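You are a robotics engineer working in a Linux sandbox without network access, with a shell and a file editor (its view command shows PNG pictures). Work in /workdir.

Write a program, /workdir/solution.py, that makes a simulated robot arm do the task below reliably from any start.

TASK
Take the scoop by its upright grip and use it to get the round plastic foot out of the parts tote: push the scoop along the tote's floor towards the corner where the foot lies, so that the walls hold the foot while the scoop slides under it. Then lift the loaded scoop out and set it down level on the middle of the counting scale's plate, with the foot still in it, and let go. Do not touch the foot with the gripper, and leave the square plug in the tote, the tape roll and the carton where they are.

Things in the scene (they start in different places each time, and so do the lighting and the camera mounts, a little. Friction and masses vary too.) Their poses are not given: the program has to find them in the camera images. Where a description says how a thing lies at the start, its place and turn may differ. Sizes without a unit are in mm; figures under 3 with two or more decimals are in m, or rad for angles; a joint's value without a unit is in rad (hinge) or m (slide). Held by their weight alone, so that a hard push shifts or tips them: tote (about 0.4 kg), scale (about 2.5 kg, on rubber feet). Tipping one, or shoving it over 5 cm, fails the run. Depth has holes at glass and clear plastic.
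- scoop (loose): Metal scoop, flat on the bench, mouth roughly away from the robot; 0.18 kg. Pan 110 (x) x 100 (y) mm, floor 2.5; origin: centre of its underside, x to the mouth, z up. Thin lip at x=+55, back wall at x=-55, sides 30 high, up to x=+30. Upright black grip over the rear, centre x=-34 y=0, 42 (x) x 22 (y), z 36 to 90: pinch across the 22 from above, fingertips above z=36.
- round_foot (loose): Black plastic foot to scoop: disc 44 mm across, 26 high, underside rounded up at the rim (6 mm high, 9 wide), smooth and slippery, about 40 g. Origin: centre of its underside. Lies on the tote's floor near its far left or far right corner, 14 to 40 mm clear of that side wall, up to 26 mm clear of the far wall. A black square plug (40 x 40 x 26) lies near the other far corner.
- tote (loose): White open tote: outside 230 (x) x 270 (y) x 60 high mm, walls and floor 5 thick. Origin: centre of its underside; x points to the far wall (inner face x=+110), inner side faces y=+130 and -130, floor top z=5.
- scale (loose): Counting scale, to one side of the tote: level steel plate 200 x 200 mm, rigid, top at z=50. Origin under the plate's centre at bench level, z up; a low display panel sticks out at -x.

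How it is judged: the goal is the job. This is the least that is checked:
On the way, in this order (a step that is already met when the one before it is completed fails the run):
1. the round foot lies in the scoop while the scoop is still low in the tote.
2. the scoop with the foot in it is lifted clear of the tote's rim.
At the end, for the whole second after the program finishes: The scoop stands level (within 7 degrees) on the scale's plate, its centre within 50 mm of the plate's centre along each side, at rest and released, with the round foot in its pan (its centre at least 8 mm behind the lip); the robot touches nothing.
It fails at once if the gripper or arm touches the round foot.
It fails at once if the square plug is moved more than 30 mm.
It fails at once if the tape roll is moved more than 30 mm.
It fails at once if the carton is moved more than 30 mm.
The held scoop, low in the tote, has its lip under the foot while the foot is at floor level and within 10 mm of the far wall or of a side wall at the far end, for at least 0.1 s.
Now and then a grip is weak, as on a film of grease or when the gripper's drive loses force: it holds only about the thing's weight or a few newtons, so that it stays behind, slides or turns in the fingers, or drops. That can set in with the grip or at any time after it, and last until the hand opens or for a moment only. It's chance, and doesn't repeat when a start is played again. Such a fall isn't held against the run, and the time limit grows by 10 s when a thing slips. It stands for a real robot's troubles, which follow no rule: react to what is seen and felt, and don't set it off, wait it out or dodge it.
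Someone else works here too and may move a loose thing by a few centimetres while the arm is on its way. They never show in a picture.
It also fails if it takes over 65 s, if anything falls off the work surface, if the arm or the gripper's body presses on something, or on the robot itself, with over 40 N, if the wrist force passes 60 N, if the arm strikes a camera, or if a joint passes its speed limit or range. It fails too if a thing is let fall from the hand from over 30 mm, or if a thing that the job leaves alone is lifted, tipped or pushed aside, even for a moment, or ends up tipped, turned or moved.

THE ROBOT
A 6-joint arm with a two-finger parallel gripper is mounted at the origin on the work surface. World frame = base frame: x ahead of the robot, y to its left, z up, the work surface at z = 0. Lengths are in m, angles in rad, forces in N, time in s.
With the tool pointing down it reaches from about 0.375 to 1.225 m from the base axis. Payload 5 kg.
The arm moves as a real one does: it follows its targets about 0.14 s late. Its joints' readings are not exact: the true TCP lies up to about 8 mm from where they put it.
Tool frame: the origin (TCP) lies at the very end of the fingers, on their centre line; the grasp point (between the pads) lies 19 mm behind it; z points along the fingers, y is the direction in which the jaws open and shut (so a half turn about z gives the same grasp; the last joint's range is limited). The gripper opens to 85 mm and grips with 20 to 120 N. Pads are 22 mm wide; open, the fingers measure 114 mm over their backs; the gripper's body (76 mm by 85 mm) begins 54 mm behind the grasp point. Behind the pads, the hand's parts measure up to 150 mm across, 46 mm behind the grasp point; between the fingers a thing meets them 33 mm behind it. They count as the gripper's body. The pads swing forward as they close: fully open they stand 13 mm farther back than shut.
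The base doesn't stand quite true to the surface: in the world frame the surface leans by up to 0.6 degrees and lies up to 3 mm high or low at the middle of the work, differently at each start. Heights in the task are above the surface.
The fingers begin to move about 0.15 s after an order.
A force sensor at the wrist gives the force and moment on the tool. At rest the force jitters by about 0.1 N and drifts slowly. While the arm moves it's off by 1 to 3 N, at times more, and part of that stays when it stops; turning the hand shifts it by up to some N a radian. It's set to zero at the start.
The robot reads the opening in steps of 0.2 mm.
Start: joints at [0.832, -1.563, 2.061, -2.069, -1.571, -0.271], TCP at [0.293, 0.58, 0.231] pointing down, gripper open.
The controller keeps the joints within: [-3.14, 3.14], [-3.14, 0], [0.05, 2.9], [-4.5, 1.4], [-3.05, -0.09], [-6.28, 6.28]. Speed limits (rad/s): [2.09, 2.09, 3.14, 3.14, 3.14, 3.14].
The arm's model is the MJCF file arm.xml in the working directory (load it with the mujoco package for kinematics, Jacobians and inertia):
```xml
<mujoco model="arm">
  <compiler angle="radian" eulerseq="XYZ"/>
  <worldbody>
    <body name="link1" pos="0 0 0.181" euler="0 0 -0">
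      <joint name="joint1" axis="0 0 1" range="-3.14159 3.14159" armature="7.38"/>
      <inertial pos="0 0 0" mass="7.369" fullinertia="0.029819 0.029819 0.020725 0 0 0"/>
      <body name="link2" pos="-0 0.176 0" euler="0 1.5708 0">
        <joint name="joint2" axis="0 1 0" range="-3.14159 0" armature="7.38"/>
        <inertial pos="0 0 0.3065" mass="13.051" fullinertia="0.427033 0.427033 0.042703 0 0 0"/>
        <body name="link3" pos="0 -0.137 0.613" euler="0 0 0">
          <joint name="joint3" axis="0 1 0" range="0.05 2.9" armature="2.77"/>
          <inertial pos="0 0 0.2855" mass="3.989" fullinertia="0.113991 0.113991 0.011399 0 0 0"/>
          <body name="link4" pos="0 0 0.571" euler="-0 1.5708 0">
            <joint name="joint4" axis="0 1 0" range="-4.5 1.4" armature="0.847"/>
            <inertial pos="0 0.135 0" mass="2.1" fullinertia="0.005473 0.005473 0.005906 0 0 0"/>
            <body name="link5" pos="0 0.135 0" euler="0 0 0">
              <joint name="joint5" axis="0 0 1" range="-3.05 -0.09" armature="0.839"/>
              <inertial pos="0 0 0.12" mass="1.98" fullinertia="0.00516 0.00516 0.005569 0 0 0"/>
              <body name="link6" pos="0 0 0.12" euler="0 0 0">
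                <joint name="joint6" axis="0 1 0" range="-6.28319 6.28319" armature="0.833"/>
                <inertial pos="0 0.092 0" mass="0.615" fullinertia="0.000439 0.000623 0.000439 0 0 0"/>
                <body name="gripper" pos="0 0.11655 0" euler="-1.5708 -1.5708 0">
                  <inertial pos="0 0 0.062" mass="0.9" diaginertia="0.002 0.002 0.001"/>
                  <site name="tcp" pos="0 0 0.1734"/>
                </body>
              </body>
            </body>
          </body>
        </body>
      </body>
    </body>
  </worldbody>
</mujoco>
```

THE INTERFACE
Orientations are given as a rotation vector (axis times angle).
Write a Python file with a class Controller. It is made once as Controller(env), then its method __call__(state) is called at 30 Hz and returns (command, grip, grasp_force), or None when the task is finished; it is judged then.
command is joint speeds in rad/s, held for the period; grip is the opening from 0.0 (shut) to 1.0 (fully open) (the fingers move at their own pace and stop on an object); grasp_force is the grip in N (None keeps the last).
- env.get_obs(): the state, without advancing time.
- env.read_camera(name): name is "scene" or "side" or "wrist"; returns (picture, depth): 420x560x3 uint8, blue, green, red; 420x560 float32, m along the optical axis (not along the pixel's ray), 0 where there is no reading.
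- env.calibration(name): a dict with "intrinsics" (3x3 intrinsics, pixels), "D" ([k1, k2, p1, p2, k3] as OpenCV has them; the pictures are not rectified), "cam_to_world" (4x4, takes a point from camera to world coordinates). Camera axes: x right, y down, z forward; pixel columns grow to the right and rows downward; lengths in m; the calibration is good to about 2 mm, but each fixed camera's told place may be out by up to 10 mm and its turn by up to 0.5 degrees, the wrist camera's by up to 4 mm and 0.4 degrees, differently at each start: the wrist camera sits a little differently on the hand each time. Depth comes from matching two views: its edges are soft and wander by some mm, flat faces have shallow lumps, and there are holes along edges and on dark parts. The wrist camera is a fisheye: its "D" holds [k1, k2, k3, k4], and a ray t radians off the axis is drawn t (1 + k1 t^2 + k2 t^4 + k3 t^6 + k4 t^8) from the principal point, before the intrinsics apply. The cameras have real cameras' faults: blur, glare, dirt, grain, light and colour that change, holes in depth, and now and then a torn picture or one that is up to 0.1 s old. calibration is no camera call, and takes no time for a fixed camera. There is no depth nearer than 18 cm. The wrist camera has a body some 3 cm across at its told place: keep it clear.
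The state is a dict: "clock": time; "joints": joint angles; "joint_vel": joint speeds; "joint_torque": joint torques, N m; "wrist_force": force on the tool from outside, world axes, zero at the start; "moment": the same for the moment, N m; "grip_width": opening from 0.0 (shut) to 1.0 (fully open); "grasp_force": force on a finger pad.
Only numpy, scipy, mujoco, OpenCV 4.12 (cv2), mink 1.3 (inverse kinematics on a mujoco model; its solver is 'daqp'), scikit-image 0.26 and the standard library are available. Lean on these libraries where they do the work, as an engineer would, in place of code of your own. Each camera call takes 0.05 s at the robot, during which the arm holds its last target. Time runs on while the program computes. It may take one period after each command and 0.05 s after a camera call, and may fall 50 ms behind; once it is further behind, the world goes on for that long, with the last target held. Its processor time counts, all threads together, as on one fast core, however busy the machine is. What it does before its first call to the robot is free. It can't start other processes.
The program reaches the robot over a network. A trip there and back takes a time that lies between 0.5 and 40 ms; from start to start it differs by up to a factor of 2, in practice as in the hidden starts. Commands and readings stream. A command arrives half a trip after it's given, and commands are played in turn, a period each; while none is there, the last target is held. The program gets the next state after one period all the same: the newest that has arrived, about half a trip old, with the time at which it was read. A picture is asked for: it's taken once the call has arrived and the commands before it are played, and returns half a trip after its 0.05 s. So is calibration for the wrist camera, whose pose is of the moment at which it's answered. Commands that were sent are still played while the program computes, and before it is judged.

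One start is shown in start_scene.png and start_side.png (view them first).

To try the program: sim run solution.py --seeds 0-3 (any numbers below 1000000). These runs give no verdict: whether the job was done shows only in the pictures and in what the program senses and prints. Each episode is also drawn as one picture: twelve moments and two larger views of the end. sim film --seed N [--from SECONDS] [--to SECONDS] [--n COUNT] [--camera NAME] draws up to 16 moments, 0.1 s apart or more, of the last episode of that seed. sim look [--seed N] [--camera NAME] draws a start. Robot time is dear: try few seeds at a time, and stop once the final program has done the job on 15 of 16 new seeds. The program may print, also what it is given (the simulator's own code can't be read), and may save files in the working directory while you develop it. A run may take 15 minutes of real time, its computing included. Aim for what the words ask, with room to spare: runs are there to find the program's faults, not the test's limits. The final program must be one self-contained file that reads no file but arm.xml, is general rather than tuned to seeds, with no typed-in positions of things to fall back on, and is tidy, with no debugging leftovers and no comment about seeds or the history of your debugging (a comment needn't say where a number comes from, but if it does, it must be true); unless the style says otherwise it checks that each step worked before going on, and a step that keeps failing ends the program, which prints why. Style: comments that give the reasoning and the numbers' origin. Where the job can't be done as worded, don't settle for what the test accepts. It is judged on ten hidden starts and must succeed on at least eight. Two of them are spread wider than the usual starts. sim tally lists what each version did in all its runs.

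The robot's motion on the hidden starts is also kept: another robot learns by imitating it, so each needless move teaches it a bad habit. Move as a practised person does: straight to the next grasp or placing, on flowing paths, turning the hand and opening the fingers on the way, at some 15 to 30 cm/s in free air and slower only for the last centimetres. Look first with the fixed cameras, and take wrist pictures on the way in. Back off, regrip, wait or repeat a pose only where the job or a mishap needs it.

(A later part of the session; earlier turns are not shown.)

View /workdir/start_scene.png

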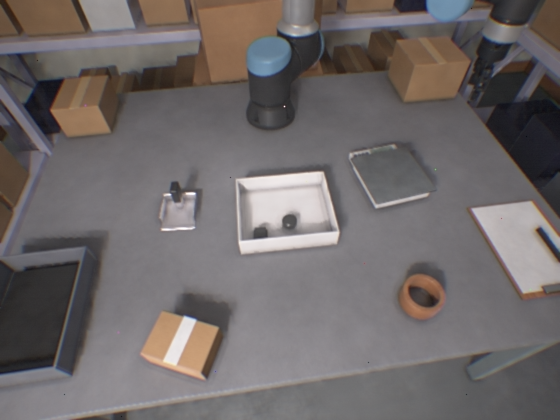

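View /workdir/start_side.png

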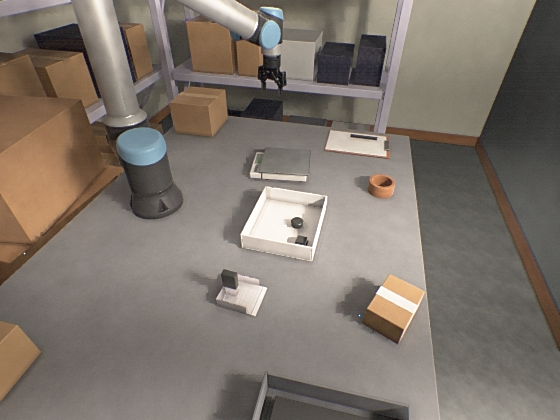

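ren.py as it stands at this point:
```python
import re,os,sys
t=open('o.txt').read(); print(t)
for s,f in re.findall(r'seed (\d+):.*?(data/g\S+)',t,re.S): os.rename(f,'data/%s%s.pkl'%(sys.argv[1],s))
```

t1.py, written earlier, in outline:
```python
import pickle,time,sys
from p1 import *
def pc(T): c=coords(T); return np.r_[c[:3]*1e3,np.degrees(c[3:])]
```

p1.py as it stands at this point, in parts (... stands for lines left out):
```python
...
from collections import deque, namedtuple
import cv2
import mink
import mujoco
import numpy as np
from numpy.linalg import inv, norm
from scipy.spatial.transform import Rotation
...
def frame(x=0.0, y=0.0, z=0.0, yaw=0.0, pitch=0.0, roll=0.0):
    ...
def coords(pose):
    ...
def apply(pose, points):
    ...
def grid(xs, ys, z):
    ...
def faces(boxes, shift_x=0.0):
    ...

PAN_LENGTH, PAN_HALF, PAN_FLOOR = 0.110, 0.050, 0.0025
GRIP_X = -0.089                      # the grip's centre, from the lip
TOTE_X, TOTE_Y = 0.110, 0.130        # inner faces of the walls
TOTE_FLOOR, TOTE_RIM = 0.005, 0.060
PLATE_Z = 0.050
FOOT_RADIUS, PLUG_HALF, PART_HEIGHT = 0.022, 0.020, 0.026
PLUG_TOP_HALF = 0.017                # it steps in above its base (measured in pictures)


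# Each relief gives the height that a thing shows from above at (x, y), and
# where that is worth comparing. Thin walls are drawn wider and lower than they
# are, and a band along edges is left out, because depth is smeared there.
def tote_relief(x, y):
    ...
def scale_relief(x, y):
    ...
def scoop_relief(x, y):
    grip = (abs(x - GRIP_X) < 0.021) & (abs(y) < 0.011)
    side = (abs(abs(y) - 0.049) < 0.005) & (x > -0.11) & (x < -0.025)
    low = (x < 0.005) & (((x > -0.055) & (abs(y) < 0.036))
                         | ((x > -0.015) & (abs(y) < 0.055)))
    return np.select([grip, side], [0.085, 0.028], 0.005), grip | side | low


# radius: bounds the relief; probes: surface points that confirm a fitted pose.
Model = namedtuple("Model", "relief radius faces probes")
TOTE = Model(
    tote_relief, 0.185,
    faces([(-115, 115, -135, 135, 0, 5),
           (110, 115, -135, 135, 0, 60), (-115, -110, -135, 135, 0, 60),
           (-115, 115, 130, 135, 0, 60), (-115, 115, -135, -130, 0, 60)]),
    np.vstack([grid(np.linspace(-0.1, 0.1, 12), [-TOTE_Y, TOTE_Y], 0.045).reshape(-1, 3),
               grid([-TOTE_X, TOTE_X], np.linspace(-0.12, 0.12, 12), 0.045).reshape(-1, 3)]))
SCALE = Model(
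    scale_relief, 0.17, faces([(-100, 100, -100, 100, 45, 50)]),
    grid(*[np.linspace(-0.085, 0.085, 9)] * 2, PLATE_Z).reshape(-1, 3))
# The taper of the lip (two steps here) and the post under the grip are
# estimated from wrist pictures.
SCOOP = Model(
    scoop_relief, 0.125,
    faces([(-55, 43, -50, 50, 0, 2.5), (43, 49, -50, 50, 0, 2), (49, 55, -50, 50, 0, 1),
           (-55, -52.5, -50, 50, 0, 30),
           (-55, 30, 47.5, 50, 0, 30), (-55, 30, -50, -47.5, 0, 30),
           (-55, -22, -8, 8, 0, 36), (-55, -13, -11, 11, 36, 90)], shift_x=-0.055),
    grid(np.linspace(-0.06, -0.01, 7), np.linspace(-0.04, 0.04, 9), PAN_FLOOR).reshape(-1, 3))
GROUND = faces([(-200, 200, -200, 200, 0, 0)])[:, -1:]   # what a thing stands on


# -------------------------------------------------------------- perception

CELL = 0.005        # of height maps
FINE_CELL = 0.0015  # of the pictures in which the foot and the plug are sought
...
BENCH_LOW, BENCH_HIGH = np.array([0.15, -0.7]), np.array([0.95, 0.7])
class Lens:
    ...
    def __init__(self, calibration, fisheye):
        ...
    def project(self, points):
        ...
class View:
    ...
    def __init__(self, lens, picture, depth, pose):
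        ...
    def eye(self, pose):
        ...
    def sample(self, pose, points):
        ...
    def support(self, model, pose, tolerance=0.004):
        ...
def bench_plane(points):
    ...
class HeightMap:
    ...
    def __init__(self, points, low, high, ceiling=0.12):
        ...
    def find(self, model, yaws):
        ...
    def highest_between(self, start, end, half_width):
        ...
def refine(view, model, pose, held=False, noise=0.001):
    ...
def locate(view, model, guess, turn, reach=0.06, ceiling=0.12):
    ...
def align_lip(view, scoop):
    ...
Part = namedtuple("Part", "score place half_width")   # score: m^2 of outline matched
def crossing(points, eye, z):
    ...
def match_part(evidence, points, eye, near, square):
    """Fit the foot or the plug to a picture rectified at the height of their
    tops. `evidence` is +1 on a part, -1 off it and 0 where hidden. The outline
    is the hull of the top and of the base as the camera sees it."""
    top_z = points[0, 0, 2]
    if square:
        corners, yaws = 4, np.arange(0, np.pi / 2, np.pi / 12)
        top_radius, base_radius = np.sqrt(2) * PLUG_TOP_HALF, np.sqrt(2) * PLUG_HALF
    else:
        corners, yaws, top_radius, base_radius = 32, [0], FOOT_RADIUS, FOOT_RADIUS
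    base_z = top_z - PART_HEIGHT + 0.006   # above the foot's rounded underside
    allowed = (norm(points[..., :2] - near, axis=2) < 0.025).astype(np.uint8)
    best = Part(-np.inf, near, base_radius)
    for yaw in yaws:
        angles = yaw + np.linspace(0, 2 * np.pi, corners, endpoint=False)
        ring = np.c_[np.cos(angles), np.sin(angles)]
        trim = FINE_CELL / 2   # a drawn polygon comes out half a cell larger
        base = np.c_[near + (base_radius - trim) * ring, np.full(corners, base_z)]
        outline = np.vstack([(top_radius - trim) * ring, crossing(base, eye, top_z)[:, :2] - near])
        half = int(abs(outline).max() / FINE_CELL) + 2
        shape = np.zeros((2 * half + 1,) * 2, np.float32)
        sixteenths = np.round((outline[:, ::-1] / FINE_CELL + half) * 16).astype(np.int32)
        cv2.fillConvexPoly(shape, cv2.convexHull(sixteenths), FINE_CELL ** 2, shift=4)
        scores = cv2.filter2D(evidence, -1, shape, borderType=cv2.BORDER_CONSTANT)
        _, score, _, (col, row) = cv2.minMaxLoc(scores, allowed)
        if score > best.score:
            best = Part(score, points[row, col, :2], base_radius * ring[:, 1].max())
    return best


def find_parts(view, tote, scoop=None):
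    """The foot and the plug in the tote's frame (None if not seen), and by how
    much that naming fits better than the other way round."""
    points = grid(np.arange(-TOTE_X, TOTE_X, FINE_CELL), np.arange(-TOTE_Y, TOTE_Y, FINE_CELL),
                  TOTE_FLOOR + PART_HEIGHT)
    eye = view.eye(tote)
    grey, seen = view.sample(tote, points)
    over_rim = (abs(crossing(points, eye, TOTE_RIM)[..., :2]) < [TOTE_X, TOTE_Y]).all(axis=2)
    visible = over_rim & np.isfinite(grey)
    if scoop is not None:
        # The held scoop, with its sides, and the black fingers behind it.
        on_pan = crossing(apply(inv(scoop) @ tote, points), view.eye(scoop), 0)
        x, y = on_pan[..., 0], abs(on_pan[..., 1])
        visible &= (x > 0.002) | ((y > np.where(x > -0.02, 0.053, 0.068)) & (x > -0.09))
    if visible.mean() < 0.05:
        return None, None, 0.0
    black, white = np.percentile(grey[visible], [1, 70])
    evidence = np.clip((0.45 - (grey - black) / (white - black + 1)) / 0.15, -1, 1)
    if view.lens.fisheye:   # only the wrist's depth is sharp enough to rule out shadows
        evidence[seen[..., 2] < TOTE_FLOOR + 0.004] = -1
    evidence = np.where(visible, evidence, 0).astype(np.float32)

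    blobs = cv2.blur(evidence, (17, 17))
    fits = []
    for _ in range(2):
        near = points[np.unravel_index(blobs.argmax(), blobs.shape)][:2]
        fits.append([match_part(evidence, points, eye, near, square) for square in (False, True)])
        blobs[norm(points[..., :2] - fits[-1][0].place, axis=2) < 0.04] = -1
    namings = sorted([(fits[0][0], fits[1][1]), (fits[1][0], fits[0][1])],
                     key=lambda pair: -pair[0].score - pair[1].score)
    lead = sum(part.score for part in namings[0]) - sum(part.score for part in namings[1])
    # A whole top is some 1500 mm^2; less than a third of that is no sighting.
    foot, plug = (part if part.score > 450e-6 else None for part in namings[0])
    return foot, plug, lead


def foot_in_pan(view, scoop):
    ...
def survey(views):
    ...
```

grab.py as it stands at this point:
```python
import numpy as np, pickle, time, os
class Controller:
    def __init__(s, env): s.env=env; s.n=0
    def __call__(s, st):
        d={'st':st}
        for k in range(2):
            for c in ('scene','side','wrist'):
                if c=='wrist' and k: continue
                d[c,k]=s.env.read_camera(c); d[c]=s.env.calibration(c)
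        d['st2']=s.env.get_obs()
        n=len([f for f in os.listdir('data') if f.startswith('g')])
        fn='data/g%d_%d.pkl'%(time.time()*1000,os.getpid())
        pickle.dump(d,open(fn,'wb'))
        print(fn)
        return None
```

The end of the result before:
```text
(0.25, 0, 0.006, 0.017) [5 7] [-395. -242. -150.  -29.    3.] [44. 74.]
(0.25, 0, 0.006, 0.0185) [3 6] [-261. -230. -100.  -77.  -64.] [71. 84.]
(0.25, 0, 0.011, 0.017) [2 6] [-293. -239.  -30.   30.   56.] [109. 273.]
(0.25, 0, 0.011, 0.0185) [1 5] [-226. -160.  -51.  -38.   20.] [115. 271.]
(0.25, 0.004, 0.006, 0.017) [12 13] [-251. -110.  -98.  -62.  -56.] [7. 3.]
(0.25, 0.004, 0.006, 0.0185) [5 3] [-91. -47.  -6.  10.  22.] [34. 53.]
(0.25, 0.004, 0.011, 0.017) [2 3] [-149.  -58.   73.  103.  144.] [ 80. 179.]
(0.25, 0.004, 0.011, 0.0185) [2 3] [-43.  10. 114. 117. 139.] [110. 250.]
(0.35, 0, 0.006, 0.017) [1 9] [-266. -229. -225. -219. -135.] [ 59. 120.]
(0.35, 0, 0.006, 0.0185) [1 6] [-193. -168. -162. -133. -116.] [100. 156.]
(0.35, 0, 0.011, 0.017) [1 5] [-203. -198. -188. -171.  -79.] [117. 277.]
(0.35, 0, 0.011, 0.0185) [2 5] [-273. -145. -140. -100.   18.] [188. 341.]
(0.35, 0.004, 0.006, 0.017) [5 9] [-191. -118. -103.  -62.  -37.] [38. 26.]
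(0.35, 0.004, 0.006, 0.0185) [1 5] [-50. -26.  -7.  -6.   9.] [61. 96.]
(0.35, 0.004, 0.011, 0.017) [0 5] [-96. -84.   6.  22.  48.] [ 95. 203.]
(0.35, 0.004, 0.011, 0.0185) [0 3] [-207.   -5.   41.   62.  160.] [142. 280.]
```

```bash
cd /workdir; python - <<'E'
s=open('p1.py').read()
s=s.replace('(0.45 - (grey','(0.33 - (grey')
s=s.replace("PLUG_TOP_HALF = 0.017 ","PLUG_TOP_HALF = 0.018 ")
s=s.replace("    base_z = top_z - PART_HEIGHT + 0.006   # above the foot's rounded underside\n","    # The foot's underside is rounded off, and low down it mirrors the white floor.\n    base_z = top_z - PART_HEIGHT + (0.004 if square else 0.011)\n")
open('p1.py','w').write(s)
E
cat > p2.py <<'E'


# ------------------------------------------------------------------ motion

DT = 1 / 30
LAG = 0.14           # the arm follows its targets this late
RAMP = 0.4           # time to reach speed: at most 1.1 m/s^2
FAST, MEDIUM, SLOW = 0.28, 0.15, 0.08   # in free air, near things, while looking
PUSH, CREEP = 0.06, 0.012               # along the floor, feeling for contact
TURN_SPEED = 1.0
# The steered point is where the lip is when the scoop is held as planned, and
# "hand" means that frame, z up. The fingertips are 58 mm up: 22 mm above their
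# lower limit, 32 mm of pad on the grip, and the pan is just far enough from
# the wrist camera (18 cm) to give depth. The pads sit 5 mm forward on the
# grip, nearer the weight, which also frees the view past the lip.
TCP_IN_HAND = frame(GRIP_X + 0.005, 0, 0.058, roll=np.pi)


class Path:
    """The hand's target as a sum of straight, smoothly ramped strokes. A stroke
    added while the last one slows down rounds the corner without a stop, and
    one added midway corrects the aim."""

    def __init__(self, pose):
        self.goal = coords(pose)
        self.strokes = []
        self.time = 0.0

    def add(self, pose, speed, ramp=RAMP):
        step = coords(pose) - self.goal
        step[3:] = (step[3:] + np.pi) % (2 * np.pi) - np.pi
        cruise = max(norm(step[:3]) / speed, abs(step[3:]).max() / TURN_SPEED, DT)
        self.strokes.append((step, self.time, cruise, ramp))
        self.goal = self.goal + step

    def remaining(self):
        return max((t + cruise + ramp for _, t, cruise, ramp in self.strokes), default=0) - self.time

    def target(self):
        def covered(t, ramp):   # the integral of a smoothstep in speed
            u = min(max(t / ramp, 0), 1)
            return ramp * u ** 3 * (1 - u / 2) + max(t - ramp, 0)

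        target = self.goal.copy()
        for step, start, cruise, ramp in self.strokes:
            t = self.time - start
            target -= step * (1 - (covered(t, ramp) - covered(t - cruise, ramp)) / cruise)
        return frame(*target)

    def brake(self):
        """Slow every stroke down from now on, as if it had been shorter."""
        kept = []
        for step, start, cruise, ramp in self.strokes:
            share = min(max(self.time - start, 1e-6) / cruise, 1)
            self.goal = self.goal - step * (1 - share)
            kept.append((step * share, start, cruise * share, ramp))
        self.strokes = kept


class Arm:
    """Kinematics: from joints to the hand, and from a hand target to joint speeds."""

    def __init__(self):
        model = mujoco.MjModel.from_xml_path("arm.xml")
        self.sent, self.read = mink.Configuration(model), mink.Configuration(model)
        self.task = mink.FrameTask("tcp", "site", position_cost=1.0, orientation_cost=0.3)
        speeds = 0.8 * np.array([2.09, 2.09, 3.14, 3.14, 3.14, 3.14])
        self.limits = [
            mink.ConfigurationLimit(model, min_distance_from_limits=0.03),
            mink.VelocityLimit(model, {f"joint{i + 1}": v for i, v in enumerate(speeds)})]

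    def hand(self, joints):
        self.read.update(joints)
        return self.read.get_transform_frame_to_world("tcp", "site").as_matrix() @ inv(TCP_IN_HAND)

    def speeds_to(self, hand):
        self.task.set_target(mink.SE3.from_matrix(hand @ TCP_IN_HAND))
        speeds = mink.solve_ik(self.sent, [self.task], DT, "daqp", damping=1e-6, limits=self.limits)
        self.sent.integrate_inplace(speeds, DT)
        return speeds


def raised(pose, height):
    return frame(z=height) @ pose


def distance(a, b):
    return norm(a[:3, 3] - b[:3, 3])


# ----------------------------------------------------------------- the job

FULL_OPENING = 0.085
OPENING = 0.062       # 20 mm play each side of the grip, yet no wider than the pan
GRIP_FORCE = 100.0    # the lip is on an 84 mm lever, so the pads must resist turning
PUSH_PITCH = np.radians(4)      # nose down, so that it is the lip that rides the floor
CARRY_PITCH = np.radians(-12)   # nose up, so that the slippery foot stays at the back
PRESS = 2.0           # on the floor: above the sensor's noise, too little to drag the tote
STIFFNESS = 10e3      # N/m of the arm with the scoop against a surface (measured)
LOOK_HEIGHT = 0.115   # of the lip over the tote: the rim is then within the depth's range


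class Mishap(Exception):
    """A step went wrong in a way that another try may mend."""


class Slip(Mishap):
    """The scoop has moved in the fingers, or left them."""


class Hopeless(Exception):
    """Going on would only do harm."""


def choose_lane(foot, plug):
    """The y in the tote along which to push: under the foot if possible, but
    5 mm clear of the side walls and 6 mm clear of the plug."""
    y = foot.place[1]
    low, high = np.array([-1, 1]) * (TOTE_Y - PAN_HALF - 0.005)
    if plug is not None:
        berth = plug.half_width + PAN_HALF + 0.006
        if plug.place[1] > y:
            high = min(high, plug.place[1] - berth)
        else:
            low = max(low, plug.place[1] + berth)
    # The pan takes the foot up to 25 mm off centre; a little beyond that, the
    # end of its side still steers the round foot inwards.
    if low > high or not low - 0.036 < y < high + 0.036:
        return None
    return float(np.clip(y, low, high))


def choose_entry(foot):
    """The lip's x and the pitch at which the scoop comes down between the foot
    and the near wall, 6 mm clear of each. Where that gap is shorter than the
    pan, the scoop goes in nose first."""
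    x = foot.place[0] - FOOT_RADIUS - 0.006
    room = x + TOTE_X - 0.006
    if room >= PAN_LENGTH:
        return x - min((room - PAN_LENGTH) / 2, 0.008), PUSH_PITCH
    heel_inside = np.arccos(max(room, 0) / PAN_LENGTH)
    heel_over_rim = np.arctan2(TOTE_RIM - TOTE_FLOOR, room)
    return x, max(min(heel_inside, heel_over_rim), PUSH_PITCH)


class Controller:
    """The steps are generators; each yield is one control period."""

    def __init__(self, env):
        self.env = env
        self.arm = Arm()
        self.lenses = {name: Lens(env.calibration(name), fisheye=name == "wrist")
                       for name in ("scene", "side", "wrist")}
        self.state = env.get_obs()
        self.arm.sent.update(self.state["joints"])
        self.path = Path(self.hand())
        self.mount = inv(self.hand()) @ env.calibration("wrist")["cam_to_world"]
        self.forces = deque(maxlen=6)
        self.opening = OPENING
        self.hold = None   # the scoop's pose in the hand's frame, while it is held
        self.heights = self.tote = self.scale = self.scoop = self.foot = self.plug = None
        self.steps = self.job()

    def __call__(self, state):
        self.state = state
        self.forces.append(state["wrist_force"])
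        try:
            next(self.steps)
        except StopIteration:
            return None
        self.path.time += DT
        return self.arm.speeds_to(self.path.target()), self.opening / FULL_OPENING, GRIP_FORCE

    def job(self):
        try:
            self.look_around()
            for _ in range(5):
                try:
                    loaded = yield from self.pick_up()
                    if not loaded:
                        yield from self.load()
                    yield from self.deliver()
                    print("Done: the scoop stands on the scale with the foot in it.")
                    return
                except Mishap as mishap:
                    print(f"Mishap at {self.state['clock']:.1f} s: {mishap}.")
                    yield from self.recover()
            raise Hopeless("five tries have failed")
        except Hopeless as reason:
            print(f"Giving up: {reason}.")
            self.path.brake()

    # ---- senses

    def hand(self):
        return self.arm.hand(self.state["joints"])

    def width(self):
        return self.state["grip_width"] * FULL_OPENING

    def force(self):
        return np.mean(self.forces, axis=0)

    def fixed_view(self, name):
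        return View(self.lenses[name], *self.env.read_camera(name),
                    np.asarray(self.env.calibration(name)["cam_to_world"]))

    def wrist_view(self):
        picture, depth = self.env.read_camera("wrist")
        self.state = self.env.get_obs()
        return View(self.lenses["wrist"], picture, depth, self.hand() @ self.mount)

    def look_around(self):
        for _ in range(3):
            views = [self.fixed_view(name) for name in ("scene", "side")]
            self.heights, self.tote, self.scale, self.scoop = survey(views)
            things = (TOTE, self.tote), (SCALE, self.scale), (SCOOP, self.scoop)
            if any(max(view.support(*thing, tolerance=0.02) for view in views) < 0.5
                   for thing in things):
                continue
            for view in views:
                self.foot, self.plug, _ = find_parts(view, refine(view, TOTE, self.tote, noise=0.004))
                if self.foot is not None:
                    return
        raise Hopeless("the fixed cameras don't show the tote, the foot, the scale and the scoop")

    def check_hold(self, view):
        """Measure the scoop in the fingers and return its pose in `view`."""
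        hand = view.pose @ inv(self.mount)
        scoop = refine(view, SCOOP, hand @ self.hold, held=True)
        shift = coords(inv(hand @ self.hold) @ scoop)
        if view.support(SCOOP, scoop) < 0.3 or norm(shift[:3]) > 0.007 or abs(shift[4]) > 0.06:
            raise Slip("the scoop has slipped in the fingers")
        self.hold = inv(hand) @ scoop
        return scoop

    # ---- moving

    def tick(self):
        yield
        if self.hold is not None and self.width() < 0.012:
            raise Slip("the scoop has left the fingers")

    def until(self, remaining):
        """Go on until the path has only that much time left (negative: is past)."""
        while self.path.remaining() > remaining:
            yield from self.tick()

    def pause(self, seconds):
        for _ in range(round(seconds / DT)):
            yield from self.tick()

    def steer(self, scoop, speed, ramp=RAMP):
        """Start a stroke that takes the scoop (or the hand to the scoop) to a pose."""
        self.path.add(scoop if self.hold is None else scoop @ inv(self.hold), speed, ramp)

    def come_in(self, gate, aim):
        """Arrive over `gate` and sink to it while looking. `aim` returns a
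        better gate from a picture. The first picture corrects the fixed
        cameras; the second, with the sideways motion over, is the exact one."""
        yield from self.until(RAMP)
        self.steer(gate, SLOW)
        yield from self.pause(RAMP + DT)
        for look in range(5):
            better = yield from aim(self.wrist_view())
            if better is not None:
                self.steer(better, MEDIUM, 0.3)
                if look > 0 and distance(better, gate) < 0.008:
                    return True
                gate = better
            yield from self.until(0.15)
        return False

    def touch_down(self, scoop, press, limit=0.005):
        """Lower the scoop until it presses on the surface expected at `scoop`.
        Returns the force reading from just before contact."""
        self.steer(raised(scoop, 0.005), SLOW * 1.3, 0.3)
        before = self.force()
        while self.path.remaining() > 0.15:
            yield from self.tick()
            if self.state["wrist_force"][2] - before[2] > 8:   # well over the error in motion
                self.path = Path(raised(self.hand(), 0.002))
                raise Mishap("the scoop met something on its way down")
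        self.steer(raised(scoop, -limit), CREEP, 0.1)
        free = self.force()
        while self.path.remaining() > -LAG:
            yield from self.tick()
            felt = self.state["wrist_force"][2] - free[2]
            if felt > 3:
                # The target is ahead of the arm by its lag; take that back.
                self.path = Path(raised(self.hand(), (felt - press) / STIFFNESS / 2))
                return free
            if felt < 1:
                free = 0.8 * free + 0.2 * self.state["wrist_force"]
        raise Slip("no contact was felt where the surface should be")

    # ---- steps

    def pick_up(self):
        """Grasp the scoop and start to lift it. Returns whether the foot is in it."""
        loaded = False

        def aim(view):
            nonlocal loaded
            found = refine(view, SCOOP, self.scoop)
            if not stands_at(view, found):
                yield
                found = locate(view, SCOOP, self.scoop, turn=0.55)
            if not stands_at(view, found):
                return None
            self.scoop, loaded = found, foot_in_pan(view, found) is not None
            return raised(self.grasp_pose(), 0.045)   # fingertips 13 mm over the grip

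        self.opening = OPENING
        over = raised(self.grasp_pose(), 0.11)
        yield from self.skirt_base(over)
        self.steer(over, FAST)
        if not (yield from self.come_in(raised(self.grasp_pose(), 0.045), aim)):
            raise Hopeless("the wrist camera doesn't find the scoop")
        self.steer(self.grasp_pose(), MEDIUM * 0.8, 0.3)
        before = self.force()
        while self.path.remaining() > 0.1:   # the fingers start late, too
            yield
            if self.state["wrist_force"][2] - before[2] > 10:
                self.path = Path(raised(self.hand(), 0.002))
                raise Mishap("a finger met the scoop's grip")

        self.opening = 0.0
        for _ in range(round(0.9 / DT)):
            yield
            if self.state["grasp_force"] > 0.7 * GRIP_FORCE:
                break
        if not 0.018 < self.width() < 0.026:
            raise Mishap("the fingers did not close on the 22 mm grip")
        x, _, z, _, pitch, _ = coords(inv(self.hand()) @ self.scoop)
        self.hold = frame(x, 0, z, pitch=pitch)   # the pads centre and square it

        self.steer(raised(self.scoop, 0.105), FAST * 0.8)
        yield from self.pause(0.45)   # some 25 mm up: a slip now does no harm
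        view = self.wrist_view()
        self.hold = inv(self.hand()) @ align_lip(view, self.check_hold(view))
        return loaded

    def grasp_pose(self):
        return self.scoop

    def skirt_base(self, goal):
        """Bow a stroke outwards if it would pass nearer the base than the arm
        reaches well (0.375 m at the fingers)."""
        start = frame(*self.path.goal)
        a, b = ((pose @ TCP_IN_HAND)[:2, 3] for pose in (start, goal))
        share = -a @ (b - a) / (norm(b - a) ** 2 + 1e-9)
        nearest = a + share * (b - a)
        if 0.15 < share < 0.85 and norm(nearest) < 0.375:
            via = coords(start) + share * (coords(goal) - coords(start))
            via[:2] += nearest * (0.39 / norm(nearest) - 1)
            self.steer(frame(*via), FAST)
            yield from self.until(RAMP)

    def load(self):
        """Take the scoop into the tote, push it under the foot and lift it out."""
        def gate():
            x, pitch = choose_entry(self.foot)
            lane = choose_lane(self.foot, self.plug)
            return x, self.foot.place[1] if lane is None else lane, pitch

        def aim(view):
            scoop = align_lip(view, self.check_hold(view))
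            self.hold = inv(view.pose @ inv(self.mount)) @ scoop
            yield
            tote = refine(view, TOTE, self.tote)
            if view.support(TOTE, tote) < 0.2:
                tote = locate(view, TOTE, self.tote, turn=0.2, ceiling=0.07)
            if view.support(TOTE, tote) < 0.12:
                return None
            self.tote = tote
            yield
            foot, plug, _ = find_parts(view, tote, scoop)
            if foot is None:
                return None
            self.foot, self.plug = foot, plug or self.plug
            x, lane, _ = gate()
            return self.tote @ frame(x, lane, 0.078)

        x, lane, _ = gate()
        yield from self.until(RAMP - 0.05)
        self.steer(self.tote @ frame(max(x, 0.015), lane, LOOK_HEIGHT + 0.01), FAST)
        if not (yield from self.come_in(self.tote @ frame(x, lane, 0.078), aim)):
            raise Hopeless("the wrist camera doesn't find the foot in the tote")
        if choose_lane(self.foot, self.plug) is None:
            raise Hopeless("the foot lies too near the plug to scoop it alone")

        x, lane, pitch = gate()
        self.scoop = self.tote @ frame(max(x, 0.006), lane, TOTE_FLOOR)
        if pitch > PUSH_PITCH:
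            self.steer(self.tote @ frame(x, lane, 0.05, pitch=pitch), MEDIUM, 0.3)
            yield from self.until(0.3)
            self.steer(self.tote @ frame(x, lane, TOTE_FLOOR + 0.012, pitch=pitch), MEDIUM, 0.3)
            yield from self.until(0.25)
            # Move on, nudging the foot, until the whole pan fits.
            x = 0.016
            self.steer(self.tote @ frame(x, lane, TOTE_FLOOR + 0.008, pitch=PUSH_PITCH), PUSH, 0.3)
            yield from self.until(0.25)
        free = yield from self.touch_down(
            self.tote @ frame(x, lane, TOTE_FLOOR, pitch=PUSH_PITCH), PRESS)

        # With the foot against the wall and the lip 2 mm short of it, the
        # foot's centre is 20 mm behind the lip, past the taper.
        stroke = TOTE_X - 0.002 - x
        for _ in range(3):
            yield from self.push(stroke, free)
            view = self.wrist_view()
            foot = foot_in_pan(view, self.check_hold(view))
            if foot is not None and foot[0] < -0.016:
                break
            stroke = 0.008 if foot is None else min(foot[0] + 0.021, 0.008)
        else:
            raise Mishap("the lip did not get under the foot")

        # Tip back while rising by as much as the heel sinks, and off the wall.
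        x, y, z = apply(inv(self.tote), (self.path.target() @ self.hold)[:3, 3])
        self.scoop = self.tote @ frame(x - 0.008, y, TOTE_FLOOR)
        rise = PAN_LENGTH * np.sin(-CARRY_PITCH)
        self.steer(self.tote @ frame(x - 0.006, y, z + rise + 0.004, pitch=CARRY_PITCH), SLOW)
        yield from self.until(RAMP * 0.8)
        self.steer(self.tote @ frame(x - 0.008, y, TOTE_RIM + 0.025 + rise, pitch=CARRY_PITCH), MEDIUM)
        yield from self.until(RAMP + 0.05)
        view = self.wrist_view()
        if foot_in_pan(view, self.check_hold(view)) is None:
            raise Mishap("the foot slid out of the scoop")

    def push(self, stroke, free):
        """Slide the lip along the floor, yielding in height to keep its press.
        The gain gives the force loop a time constant of 0.4 s, near three
        times the arm's lag."""
        ahead = self.tote[:3, 0]
        self.path.add(frame(*(stroke * ahead)) @ frame(*self.path.goal), PUSH, 0.3)
        while self.path.remaining() > 0:
            yield from self.tick()
            felt = self.state["wrist_force"] - free
            self.path.goal[2] += np.clip(felt[2] - PRESS, -3, 8) / STIFFNESS * DT / 0.4
            if -felt @ ahead > 8:   # more than it takes to shove the tote
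                self.path = Path(self.hand())
                return

    def deliver(self):
        """Carry the loaded scoop to the plate, set it down and let go."""
        yaw = coords(frame(*self.path.goal))[3]

        def on_plate(height=0.0, pitch=0.0):
            x, y, _ = self.scale[:3, 3]
            turn = yaw - coords(self.scale)[3]
            return self.scale @ frame(z=PLATE_Z + height, yaw=turn) @ frame(PAN_LENGTH / 2, pitch=pitch)

        yield from self.until(RAMP - 0.1)
        self.steer(on_plate(0.058, CARRY_PITCH), FAST * 0.9, 0.5)
        yield from self.until(0.1)
        for _ in range(3):
            view = self.wrist_view()
            scoop = self.check_hold(view)
            yield
            scale = locate(view, SCALE, self.scale, turn=0.21, ceiling=0.07)
            if view.support(SCALE, scale) > 0.1:
                self.scale = scale
                break
        else:
            raise Hopeless("the wrist camera doesn't find the scale's plate")
        if foot_in_pan(view, scoop) is None:
            raise Mishap("the foot has left the scoop")
        self.scoop = on_plate()
        yield from self.touch_down(self.scoop, press=2.0)
        yield from self.let_go()

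        view = self.wrist_view()
        self.scoop = refine(view, SCOOP, self.scoop)
        centre = coords(inv(self.scale) @ self.scoop @ frame(-PAN_LENGTH / 2))
        foot = foot_in_pan(view, self.scoop)
        if not stands_at(view, self.scoop) or abs(centre[:2]).max() > 0.04 or abs(centre[4:]).max() > 0.08:
            raise Mishap("the scoop does not stand level on the middle of the plate")
        if foot is None or foot[0] > -0.01:
            raise Mishap("the foot is not in the pan")

    def let_go(self):
        """Open, and draw the fingers up clear of the grip."""
        self.hold, self.opening = None, OPENING
        for _ in range(round(0.8 / DT)):
            yield
            if self.width() > 0.032:
                break
        self.steer(raised(frame(*self.path.goal), 0.07), FAST * 0.8)
        yield from self.until(-LAG)

    def recover(self):
        self.path.brake()
        for _ in range(20):
            yield
        self.wrist_view()
        raise Hopeless("no recovery yet")


def stands_at(view, scoop):
    """Whether the depth shows the scoop at that pose. Its thin pan alone would
    fit any flat surface, so the top of the grip must be there too."""
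    return view.support(SCOOP, scoop) > 0.3 and view.support(GRIP_TOP, scoop) > 0.5
E
python - <<'E'
s=open('/workdir/p1.py').read()
s=s.replace("GROUND = faces(","GRIP_TOP = SCOOP._replace(probes=grid(GRIP_X + np.linspace(-0.015, 0.015, 5),\n                                      np.linspace(-0.006, 0.006, 3), 0.09).reshape(-1, 3))\nGROUND = faces(")
open('/workdir/p1.py','w').write(s)
E
cat > devtail.py <<'E'


import pickle as _pk, time as _tm, builtins as _b
np.set_printoptions(precision=1,suppress=True,linewidth=200)
def _pc(T):
    if T is None: return None
    c=coords(T); return np.r_[c[:3]*1e3,np.degrees(c[3:])]
_Base=Controller
class Controller(_Base):
    def __init__(s,env):
        s.log=[]; s.pics=[]; super().__init__(env)
    def wrist_view(s):
        import sys
        st0=s.state; rc=s.env.read_camera; box={}
        picture,depth=rc('wrist'); s.state=s.env.get_obs()
        who=sys._getframe(1).f_code.co_name
        v=View(s.lenses['wrist'],picture,depth,s.picture_pose(st0) if hasattr(s,'picture_pose') else s.hand()@s.mount)
        s.pics.append(dict(who=who,im=picture,dep=depth,pose=v.pose,st0=st0,st=s.state,hold=s.hold,tote=s.tote,scoop=s.scoop,scale=s.scale,foot=s.foot and tuple(s.foot),plug=s.plug and tuple(s.plug),n=len(s.log)))
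        return v
    def __call__(s,st):
        t=_tm.process_time()
        try: r=super().__call__(st)
        except Exception:
            import traceback; traceback.print_exc(); print(traceback.format_exc()); r=None
        g=s.steps; names=[]
        while g is not None and hasattr(g,'gi_code'): names.append(g.gi_code.co_name); g=g.gi_yieldfrom
        s.log.append(dict(st=st,tgt=s.path.target(),hand=s.arm.hand(st['joints']),cpu=_tm.process_time()-t,step='/'.join(names[1:3]),hold=s.hold,tote=s.tote))
        if r is None:
            fn='data/g%d_%d.pkl'%(_tm.time()*1000,id(s)%100000); print(fn)
            _pk.dump(dict(log=s.log,pics=s.pics,mount=s.mount,cal=s.env.calibration('wrist')),open(fn,'wb'))
            print('foot',s.foot and s.foot.place*1e3,'plug',s.plug and s.plug.place*1e3)
        return r
E
cat > mk.sh <<'E'
cat p1.py p2.py > solution.py; cat solution.py devtail.py > dev.py
E
cat > sheet.py <<'E'
import pickle,sys,cv2,numpy as np
ims=[]
for s in sys.argv[1:]:
    d=pickle.load(open(f'data/r{s}.pkl','rb'))
    for p in d['pics']:
        im=cv2.resize(p['im'],None,fx=.6,fy=.6,interpolation=cv2.INTER_AREA); im=cv2.convertScaleAbs(im,alpha=1.3); cv2.putText(im,'%s %s %.2f'%(s,p['who'],p['st']['clock']),(3,245),0,.5,(0,255,255)); ims.append(im)
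    while len(ims)%5: ims.append(ims[-1]*0)
cv2.imwrite('a.png',np.vstack([np.hstack(ims[i:i+5]) for i in range(0,len(ims),5)]))
E
cat > tl.py <<'E'
import pickle,sys,numpy as np
from solution import *
np.set_printoptions(precision=1,suppress=True,linewidth=220)
d=pickle.load(open(f'data/r{sys.argv[1]}.pkl','rb')); a,b,k=map(float,sys.argv[2:5]); L=d['log']
pn={p['n'] for p in d['pics']}
for i,l in enumerate(L):
    st=l['st']
    if a<=st['clock']<=b and (i%k==0 or i in pn or l['cpu']>.02):
        c=coords(inv(l['tote'])@l['hand']@(l['hold'] if l['hold'] is not None else np.eye(4))); v=distance(l['hand'],L[i-1]['hand'])/max(st['clock']-L[i-1]['st']['clock'],1e-3)
        print('%.2f %-22s'%(st['clock'],l['step']),np.r_[c[:3]*1e3,np.degrees(c[3:5])],'v%3.0f'%(v*1e3),st['wrist_force'],st['moment']*10,'w%.1f g%.0f cpu%.0f'%(st['grip_width']*85,st['grasp_force'],l['cpu']*1e3),'PIC'*(i in pn))
E
sh mk.sh; sim run dev.py --seeds 3-4 > o.txt; python ren.py r; python sheet.py 3 4; python tl.py 3 0 30 4
```

View /workdir/a.png

```text
seed 3: ran (6.62 s, 0.23 s of it while the program computed)
  peaks (forces smoothed over 0.04 s; joint_speed as a share of its limit): {'wrist_N': 1.28, 'joint_speed': 0.35}; upsets: ['scoop was moved 25 mm at 3.3 s']
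  printed:
    Giving up: the wrist camera doesn't find the scoop.
    data/g1799217238215_25664.pkl
    foot [ 56.5 -70. ] plug [76.  75.5]
seed 4: ran (4.35 s, 0.23 s of it while the program computed)
  peaks (forces smoothed over 0.04 s; joint_speed as a share of its limit): {'wrist_N': 1.13, 'joint_speed': 0.18}
  printed:
    Giving up: the wrist camera doesn't find the scoop.
    data/g1799217235999_90464.pkl
    foot [ 53.5 -94. ] plug [83.5 77. ]
seed 3 drawn, picture: /workdir/pics/film_33_3.png
seed 4 drawn, picture: /workdir/pics/film_33_4.png
2 run

0.00 pick_up/come_in        [-161.5  637.7  180.4   63.2   -0. ] v978844 [0. 0. 0.] [-0.1  0.   0.1] w85.0 g0 cpu523 
0.46 pick_up/come_in        [-161.4  637.4  180.4   63.2   -0. ] v  6 [-0.3 -0.  -0. ] [0.4 0.1 0.1] w85.0 g0 cpu1 
0.59 pick_up/come_in        [-160.3  631.8  180.    62.8   -0. ] v 76 [-0.6  1.9 -0.2] [ 1.6  0.1 -0. ] w70.5 g0 cpu0 
0.72 pick_up/come_in        [-156.4  612.1  178.6   61.3   -0. ] v195 [-0.3  2.5 -0.4] [ 1.4  0.2 -0.1] w62.0 g0 cpu0 
0.86 pick_up/come_in        [-150.   580.1  176.3   58.9   -0. ] v266 [ 0.5  2.6 -0.8] [ 0.3  0.1 -0.1] w62.0 g0 cpu1 
0.99 pick_up/come_in        [-143.   544.1  173.8   56.2   -0. ] v278 [ 0.4  0.7 -0.8] [-0.1 -0.  -0.1] w62.0 g0 cpu1 
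1.12 pick_up/come_in        [-135.9  507.6  171.2   53.5   -0. ] v280 [ 0.2 -0.2 -2.1] [-0.1 -0.   0. ] w62.0 g0 cpu1 
1.26 pick_up/come_in        [-128.8  471.   168.6   50.8   -0. ] v280 [-0.2 -1.7 -0.6] [-0.1  0.  -0.1] w62.0 g0 cpu0 
1.39 pick_up/come_in        [-121.8  434.5  165.9   48.1   -0. ] v279 [-1.1 -0.4  1.2] [-0.1 -0.  -0.1] w62.0 g0 cpu0 
1.52 pick_up/come_in        [-114.7  397.9  163.3   45.3   -0. ] v280 [-1.  -2.  -0.9] [-0.2 -0.  -0.1] w62.0 g0 cpu0 
1.66 pick_up/come_in        [-107.6  361.3  160.6   42.6   -0. ] v280 [-0.8  0.7  0.3] [-0.1  0.1 -0. ] w62.0 g0 cpu0 
1.79 pick_up/come_in        [-100.5  324.8  158.    39.9   -0. ] v279 [ 1.1 -1.7  0.1] [-0.3 -0.1  0.1] w62.0 g0 cpu0 
1.93 pick_up/come_in        [-93.4 288.2 155.3  37.2  -0. ] v280 [ 0.8 -1.6 -1.3] [-0.2  0.1 -0.1] w62.0 g0 cpu0 
2.06 pick_up/come_in        [-86.3 251.7 152.7  34.4  -0. ] v280 [-2.   0.1  0.2] [-0.2  0.   0.1] w62.0 g0 cpu0 
2.19 pick_up/come_in        [-79.2 215.2 150.   31.7  -0. ] v279 [-0.4  0.3 -1.9] [-0.1  0.  -0. ] w62.0 g0 cpu0 
2.33 pick_up/come_in        [-72.1 178.6 147.4  29.   -0. ] v280 [ 1.6 -0.  -0.1] [-0.2  0.1  0.1] w62.0 g0 cpu0 
2.46 pick_up/come_in        [-65.  142.1 144.7  26.2  -0. ] v280 [-1.1 -0.4  1.6] [-0.2 -0.1 -0.1] w62.0 g0 cpu1 
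2.59 pick_up/come_in        [-57.9 105.6 142.1  23.5  -0. ] v279 [ 1.3 -0.9 -3. ] [-0.2  0.1  0. ] w62.0 g0 cpu0 
2.73 pick_up/come_in        [-50.9  69.1 139.4  20.8  -0. ] v280 [ 1.4 -0.3 -0.5] [-0.4 -0.1 -0.1] w62.0 g0 cpu0 
2.86 pick_up/come_in        [-43.8  32.5 136.8  18.1  -0. ] v280 [ 0.6 -1.2 -0.4] [-0.3 -0.1  0. ] w62.0 g0 cpu1 
2.99 pick_up/come_in        [-36.7  -4.  134.1  15.3  -0. ] v279 [-0.5 -0.5 -0.9] [-0.2 -0.1 -0.1] w62.0 g0 cpu0 
3.12 pick_up/come_in        [-29.6 -40.6 131.5  12.6  -0. ] v280 [-2.3  0.6 -1.6] [-0.3 -0.  -0.1] w62.0 g0 cpu0 
3.26 pick_up/come_in        [-22.6 -77.1 128.9   9.9  -0. ] v280 [ 1.1 -0.4 -0.5] [-0.3  0.1 -0.2] w62.0 g0 cpu0 
3.39 pick_up/come_in        [ -15.5 -113.7  126.3    7.2   -0. ] v279 [-1.  -2.3 -0.9] [-0.3 -0.  -0.1] w62.0 g0 cpu0 
3.52 pick_up/come_in        [  -8.5 -150.2  123.7    4.4   -0. ] v280 [-0.5  0.3 -0.7] [-0.3 -0.1  0. ] w62.0 g0 cpu0 
3.66 pick_up/come_in        [  -1.4 -186.8  121.1    1.7   -0. ] v280 [ 0.6 -1.  -0.2] [-0.4  0.1  0. ] w62.0 g0 cpu0 
3.79 pick_up/come_in        [   5.6 -223.4  118.4   -1.    -0. ] v279 [ 0.8  1.2 -0.4] [-0.4  0.1 -0.1] w62.0 g0 cpu0 
3.92 pick_up/come_in        [  12.7 -259.9  115.8   -3.8    0. ] v280 [1.2 0.3 1.2] [-0.6 -0.1 -0.1] w62.0 g0 cpu0 
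4.06 pick_up/come_in        [  19.2 -293.8  112.9   -6.3   -0. ] v238 [ 0.9 -3.4  1.1] [-1.5 -0.4 -0.2] w62.0 g0 cpu0 
4.19 pick_up/come_in        [  23.4 -316.   107.8   -7.9   -0. ] v133 [ 1.  -1.2 -0.9] [-2.  -0.4  0.1] w62.0 g0 cpu0 
4.29 pick_up/come_in        [  24.7 -322.8  101.7   -8.4   -0. ] v 80 [ 1.1 -1.4  0.3] [-1.3 -0.3 -0. ] w62.0 g0 cpu59 PIC
4.38 pick_up/come_in        [  24.8 -324.4   96.    -8.5    0. ] v 71 [-0.  -1.3 -0.9] [-0.6 -0.  -0.1] w62.0 g0 cpu0 
4.51 pick_up/come_in        [  24.8 -324.5   88.6   -8.6   -0.1] v 62 [ 0.2 -0.7 -0.5] [-0.9 -0.5 -0.1] w62.0 g0 cpu0 
4.64 pick_up/come_in        [  23.2 -320.3   79.2   -9.    -0.4] v 83 [-0.7  0.4 -0.2] [-0.4  0.1 -0.2] w62.0 g0 cpu0 
4.78 pick_up/come_in        [  21.4 -316.    69.3   -9.3   -0.7] v 81 [-0.8 -0.4 -0.9] [ 0.   0.5 -0.1] w62.0 g0 cpu1 
4.91 pick_up/come_in        [  21.1 -315.1   59.3   -9.4   -0.8] v 73 [-0.4  0.5 -1.4] [-0.4  0.3  0. ] w62.0 g0 cpu0 
4.97 pick_up/come_in        [  21.  -314.9   55.    -9.4   -0.8] v 61 [-0.7 -0.4 -1.1] [-0.2  0.3 -0. ] w62.0 g0 cpu34 PIC
5.07 pick_up/come_in        [  20.9 -314.8   51.    -9.4   -0.8] v 44 [ 1.  -1.2 -0.8] [-0.4  0.2 -0.1] w62.0 g0 cpu89 PIC
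5.15 pick_up/come_in        [  20.9 -314.8   49.3   -9.4   -0.8] v 20 [ 0.4 -0.7 -0.6] [-0.4  0.1  0. ] w62.0 g0 cpu84 PIC
5.23 pick_up/come_in        [  21.  -314.9   48.6   -9.4   -0.8] v  9 [ 0.2 -0.9 -0.7] [-0.3  0.2  0. ] w62.0 g0 cpu87 PIC
5.32                        [  21.  -314.9   48.2   -9.4   -0.8] v  5 [ 0.2 -0.7 -0.4] [-0.5  0.3 -0.1] w62.0 g0 cpu53
```

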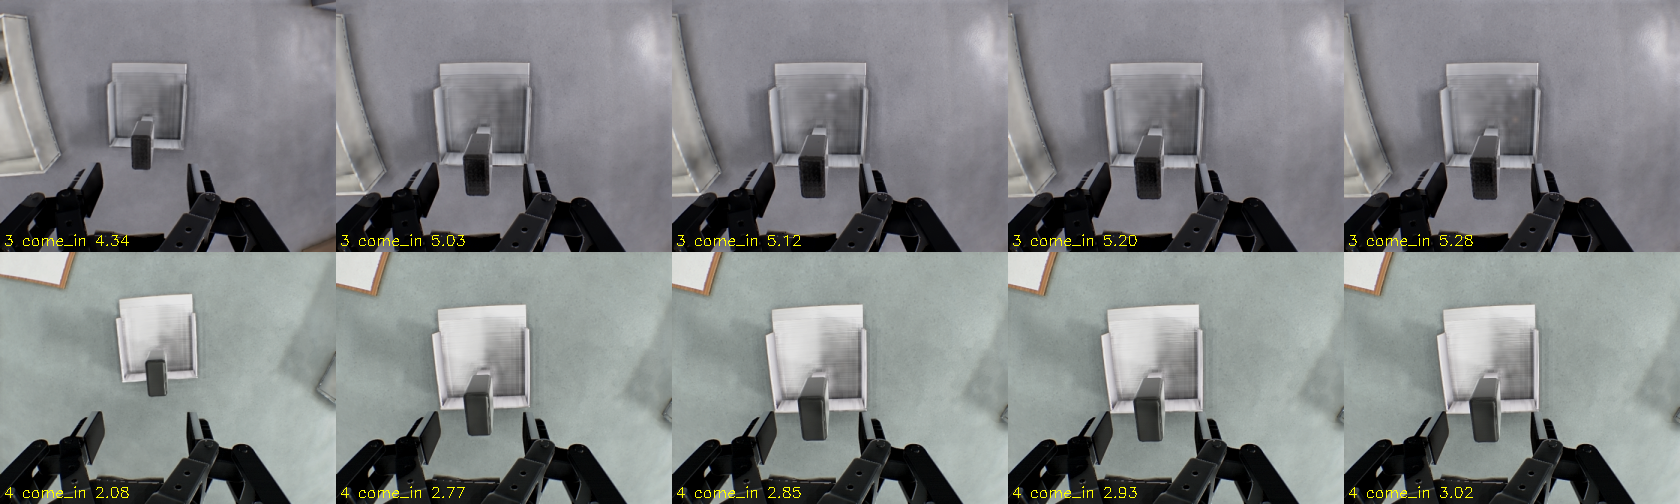

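```bash
cd /workdir; python - <<'E'
s=open('p1.py').read()
a=s.index('GRIP_TOP ='); b=s.index('GROUND =')
s=s[:a]+'''PAN_WALLS = SCOOP._replace(probes=np.vstack([
    grid(np.linspace(-0.1, -0.032, 8), [-0.048, 0.048], 0.026).reshape(-1, 3),
    grid([-0.1075], [-0.04, -0.032, -0.024, 0.024, 0.032, 0.04], 0.022).reshape(-1, 3)]))
'''+s[b:]
open('p1.py','w').write(s)
s=open('p2.py').read()
s=s.replace("so the top of the grip must be there too","so its walls must be there too").replace("view.support(GRIP_TOP, scoop) > 0.5","view.support(PAN_WALLS, scoop, 0.012) > 0.35")
open('p2.py','w').write(s)
E
sh mk.sh; cat > t5.py <<'E'
import pickle,sys
from solution import *
from t1 import pc
A=Arm()
for s in sys.argv[1:]:
    d=pickle.load(open(f'data/r{s}.pkl','rb')); L=Lens(d['cal'],True)
    for p in d['pics'][:5]:
        o=[]
        for st in (p['st0'],p['st']):
            v=View(L,p['im'],p['dep'],A.hand(st['joints'])@d['mount']); S=locate(v,SCOOP,p['scoop'],.55); o+=['%.3f'%st['clock'],pc(S)[:4]]
        print(*o,pc(refine(v,SCOOP,p['scoop']))[:4],v.support(SCOOP,S),v.support(PAN_WALLS,S,.012),[round(v.support(PAN_WALLS,S@e,.012),2) for e in (frame(.006),frame(y=.005),frame(yaw=.1))])
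E
python t5.py 3 4
```

```text
4.292 [ 504.8 -296.    -0.3  -10.6] 4.342 [ 505.  -297.1   -3.8  -10.3] [ 513.5 -297.4   -4.1   -9.4] 1.0 0.8636363636363636 [np.float64(0.68), np.float64(0.18), np.float64(0.05)]
4.975 [ 503.9 -291.8    4.8  -10.3] 5.033 [ 503.8 -291.9    1.9  -10.5] [ 504.  -291.9    1.7  -10.4] 1.0 0.5454545454545454 [np.float64(0.36), np.float64(0.14), np.float64(0.23)]
5.067 [ 503.8 -291.7    4.3  -10.2] 5.117 [ 503.9 -291.7    3.2  -10.2] [ 505.7 -291.7    2.9  -10.1] 1.0 0.5 [np.float64(0.41), np.float64(0.14), np.float64(0.14)]
5.150 [ 504.  -291.2    4.3   -9.9] 5.200 [ 503.9 -291.4    3.7  -10. ] [ 506.2 -291.4    3.5   -9.7] 1.0 0.5 [np.float64(0.36), np.float64(0.14), np.float64(0.23)]
5.233 [ 503.9 -291.7    4.   -10.2] 5.283 [ 503.8 -291.6    3.7  -10. ] [ 507.2 -292.1    3.6   -9.9] 1.0 0.5909090909090909 [np.float64(0.5), np.float64(0.14), np.float64(0.18)]
2.025 [577.3 407.6   1.1  20.6] 2.075 [578.2 406.1  -2.5  20.2] [577.9 405.   -1.6  19.8] 0.9682539682539683 0.7727272727272727 [np.float64(0.73), np.float64(0.23), np.float64(0.14)]
2.708 [573.9 412.4   2.1  22.2] 2.767 [574.2 412.1  -0.8  21.8] [574.  412.1  -1.1  21.9] 1.0 0.5 [np.float64(0.36), np.float64(0.14), np.float64(0.14)]
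2.800 [574.1 412.    5.8  21.8] 2.850 [574.2 412.1   4.7  21.7] [574.7 411.4   4.5  21.2] 1.0 0.45454545454545453 [np.float64(0.36), np.float64(0.14), np.float64(0.23)]
2.883 [573.9 411.8   5.6  21.8] 2.933 [573.7 412.2   5.   22.2] [574.3 411.4   5.2  21.5] 1.0 0.5 [np.float64(0.36), np.float64(0.14), np.float64(0.18)]
2.967 [574.4 411.8   5.8  21.8] 3.017 [574.2 412.    5.6  21.9] [574.3 411.7   5.3  21.7] 1.0 0.5 [np.float64(0.32), np.float64(0.14), np.float64(0.18)]
```

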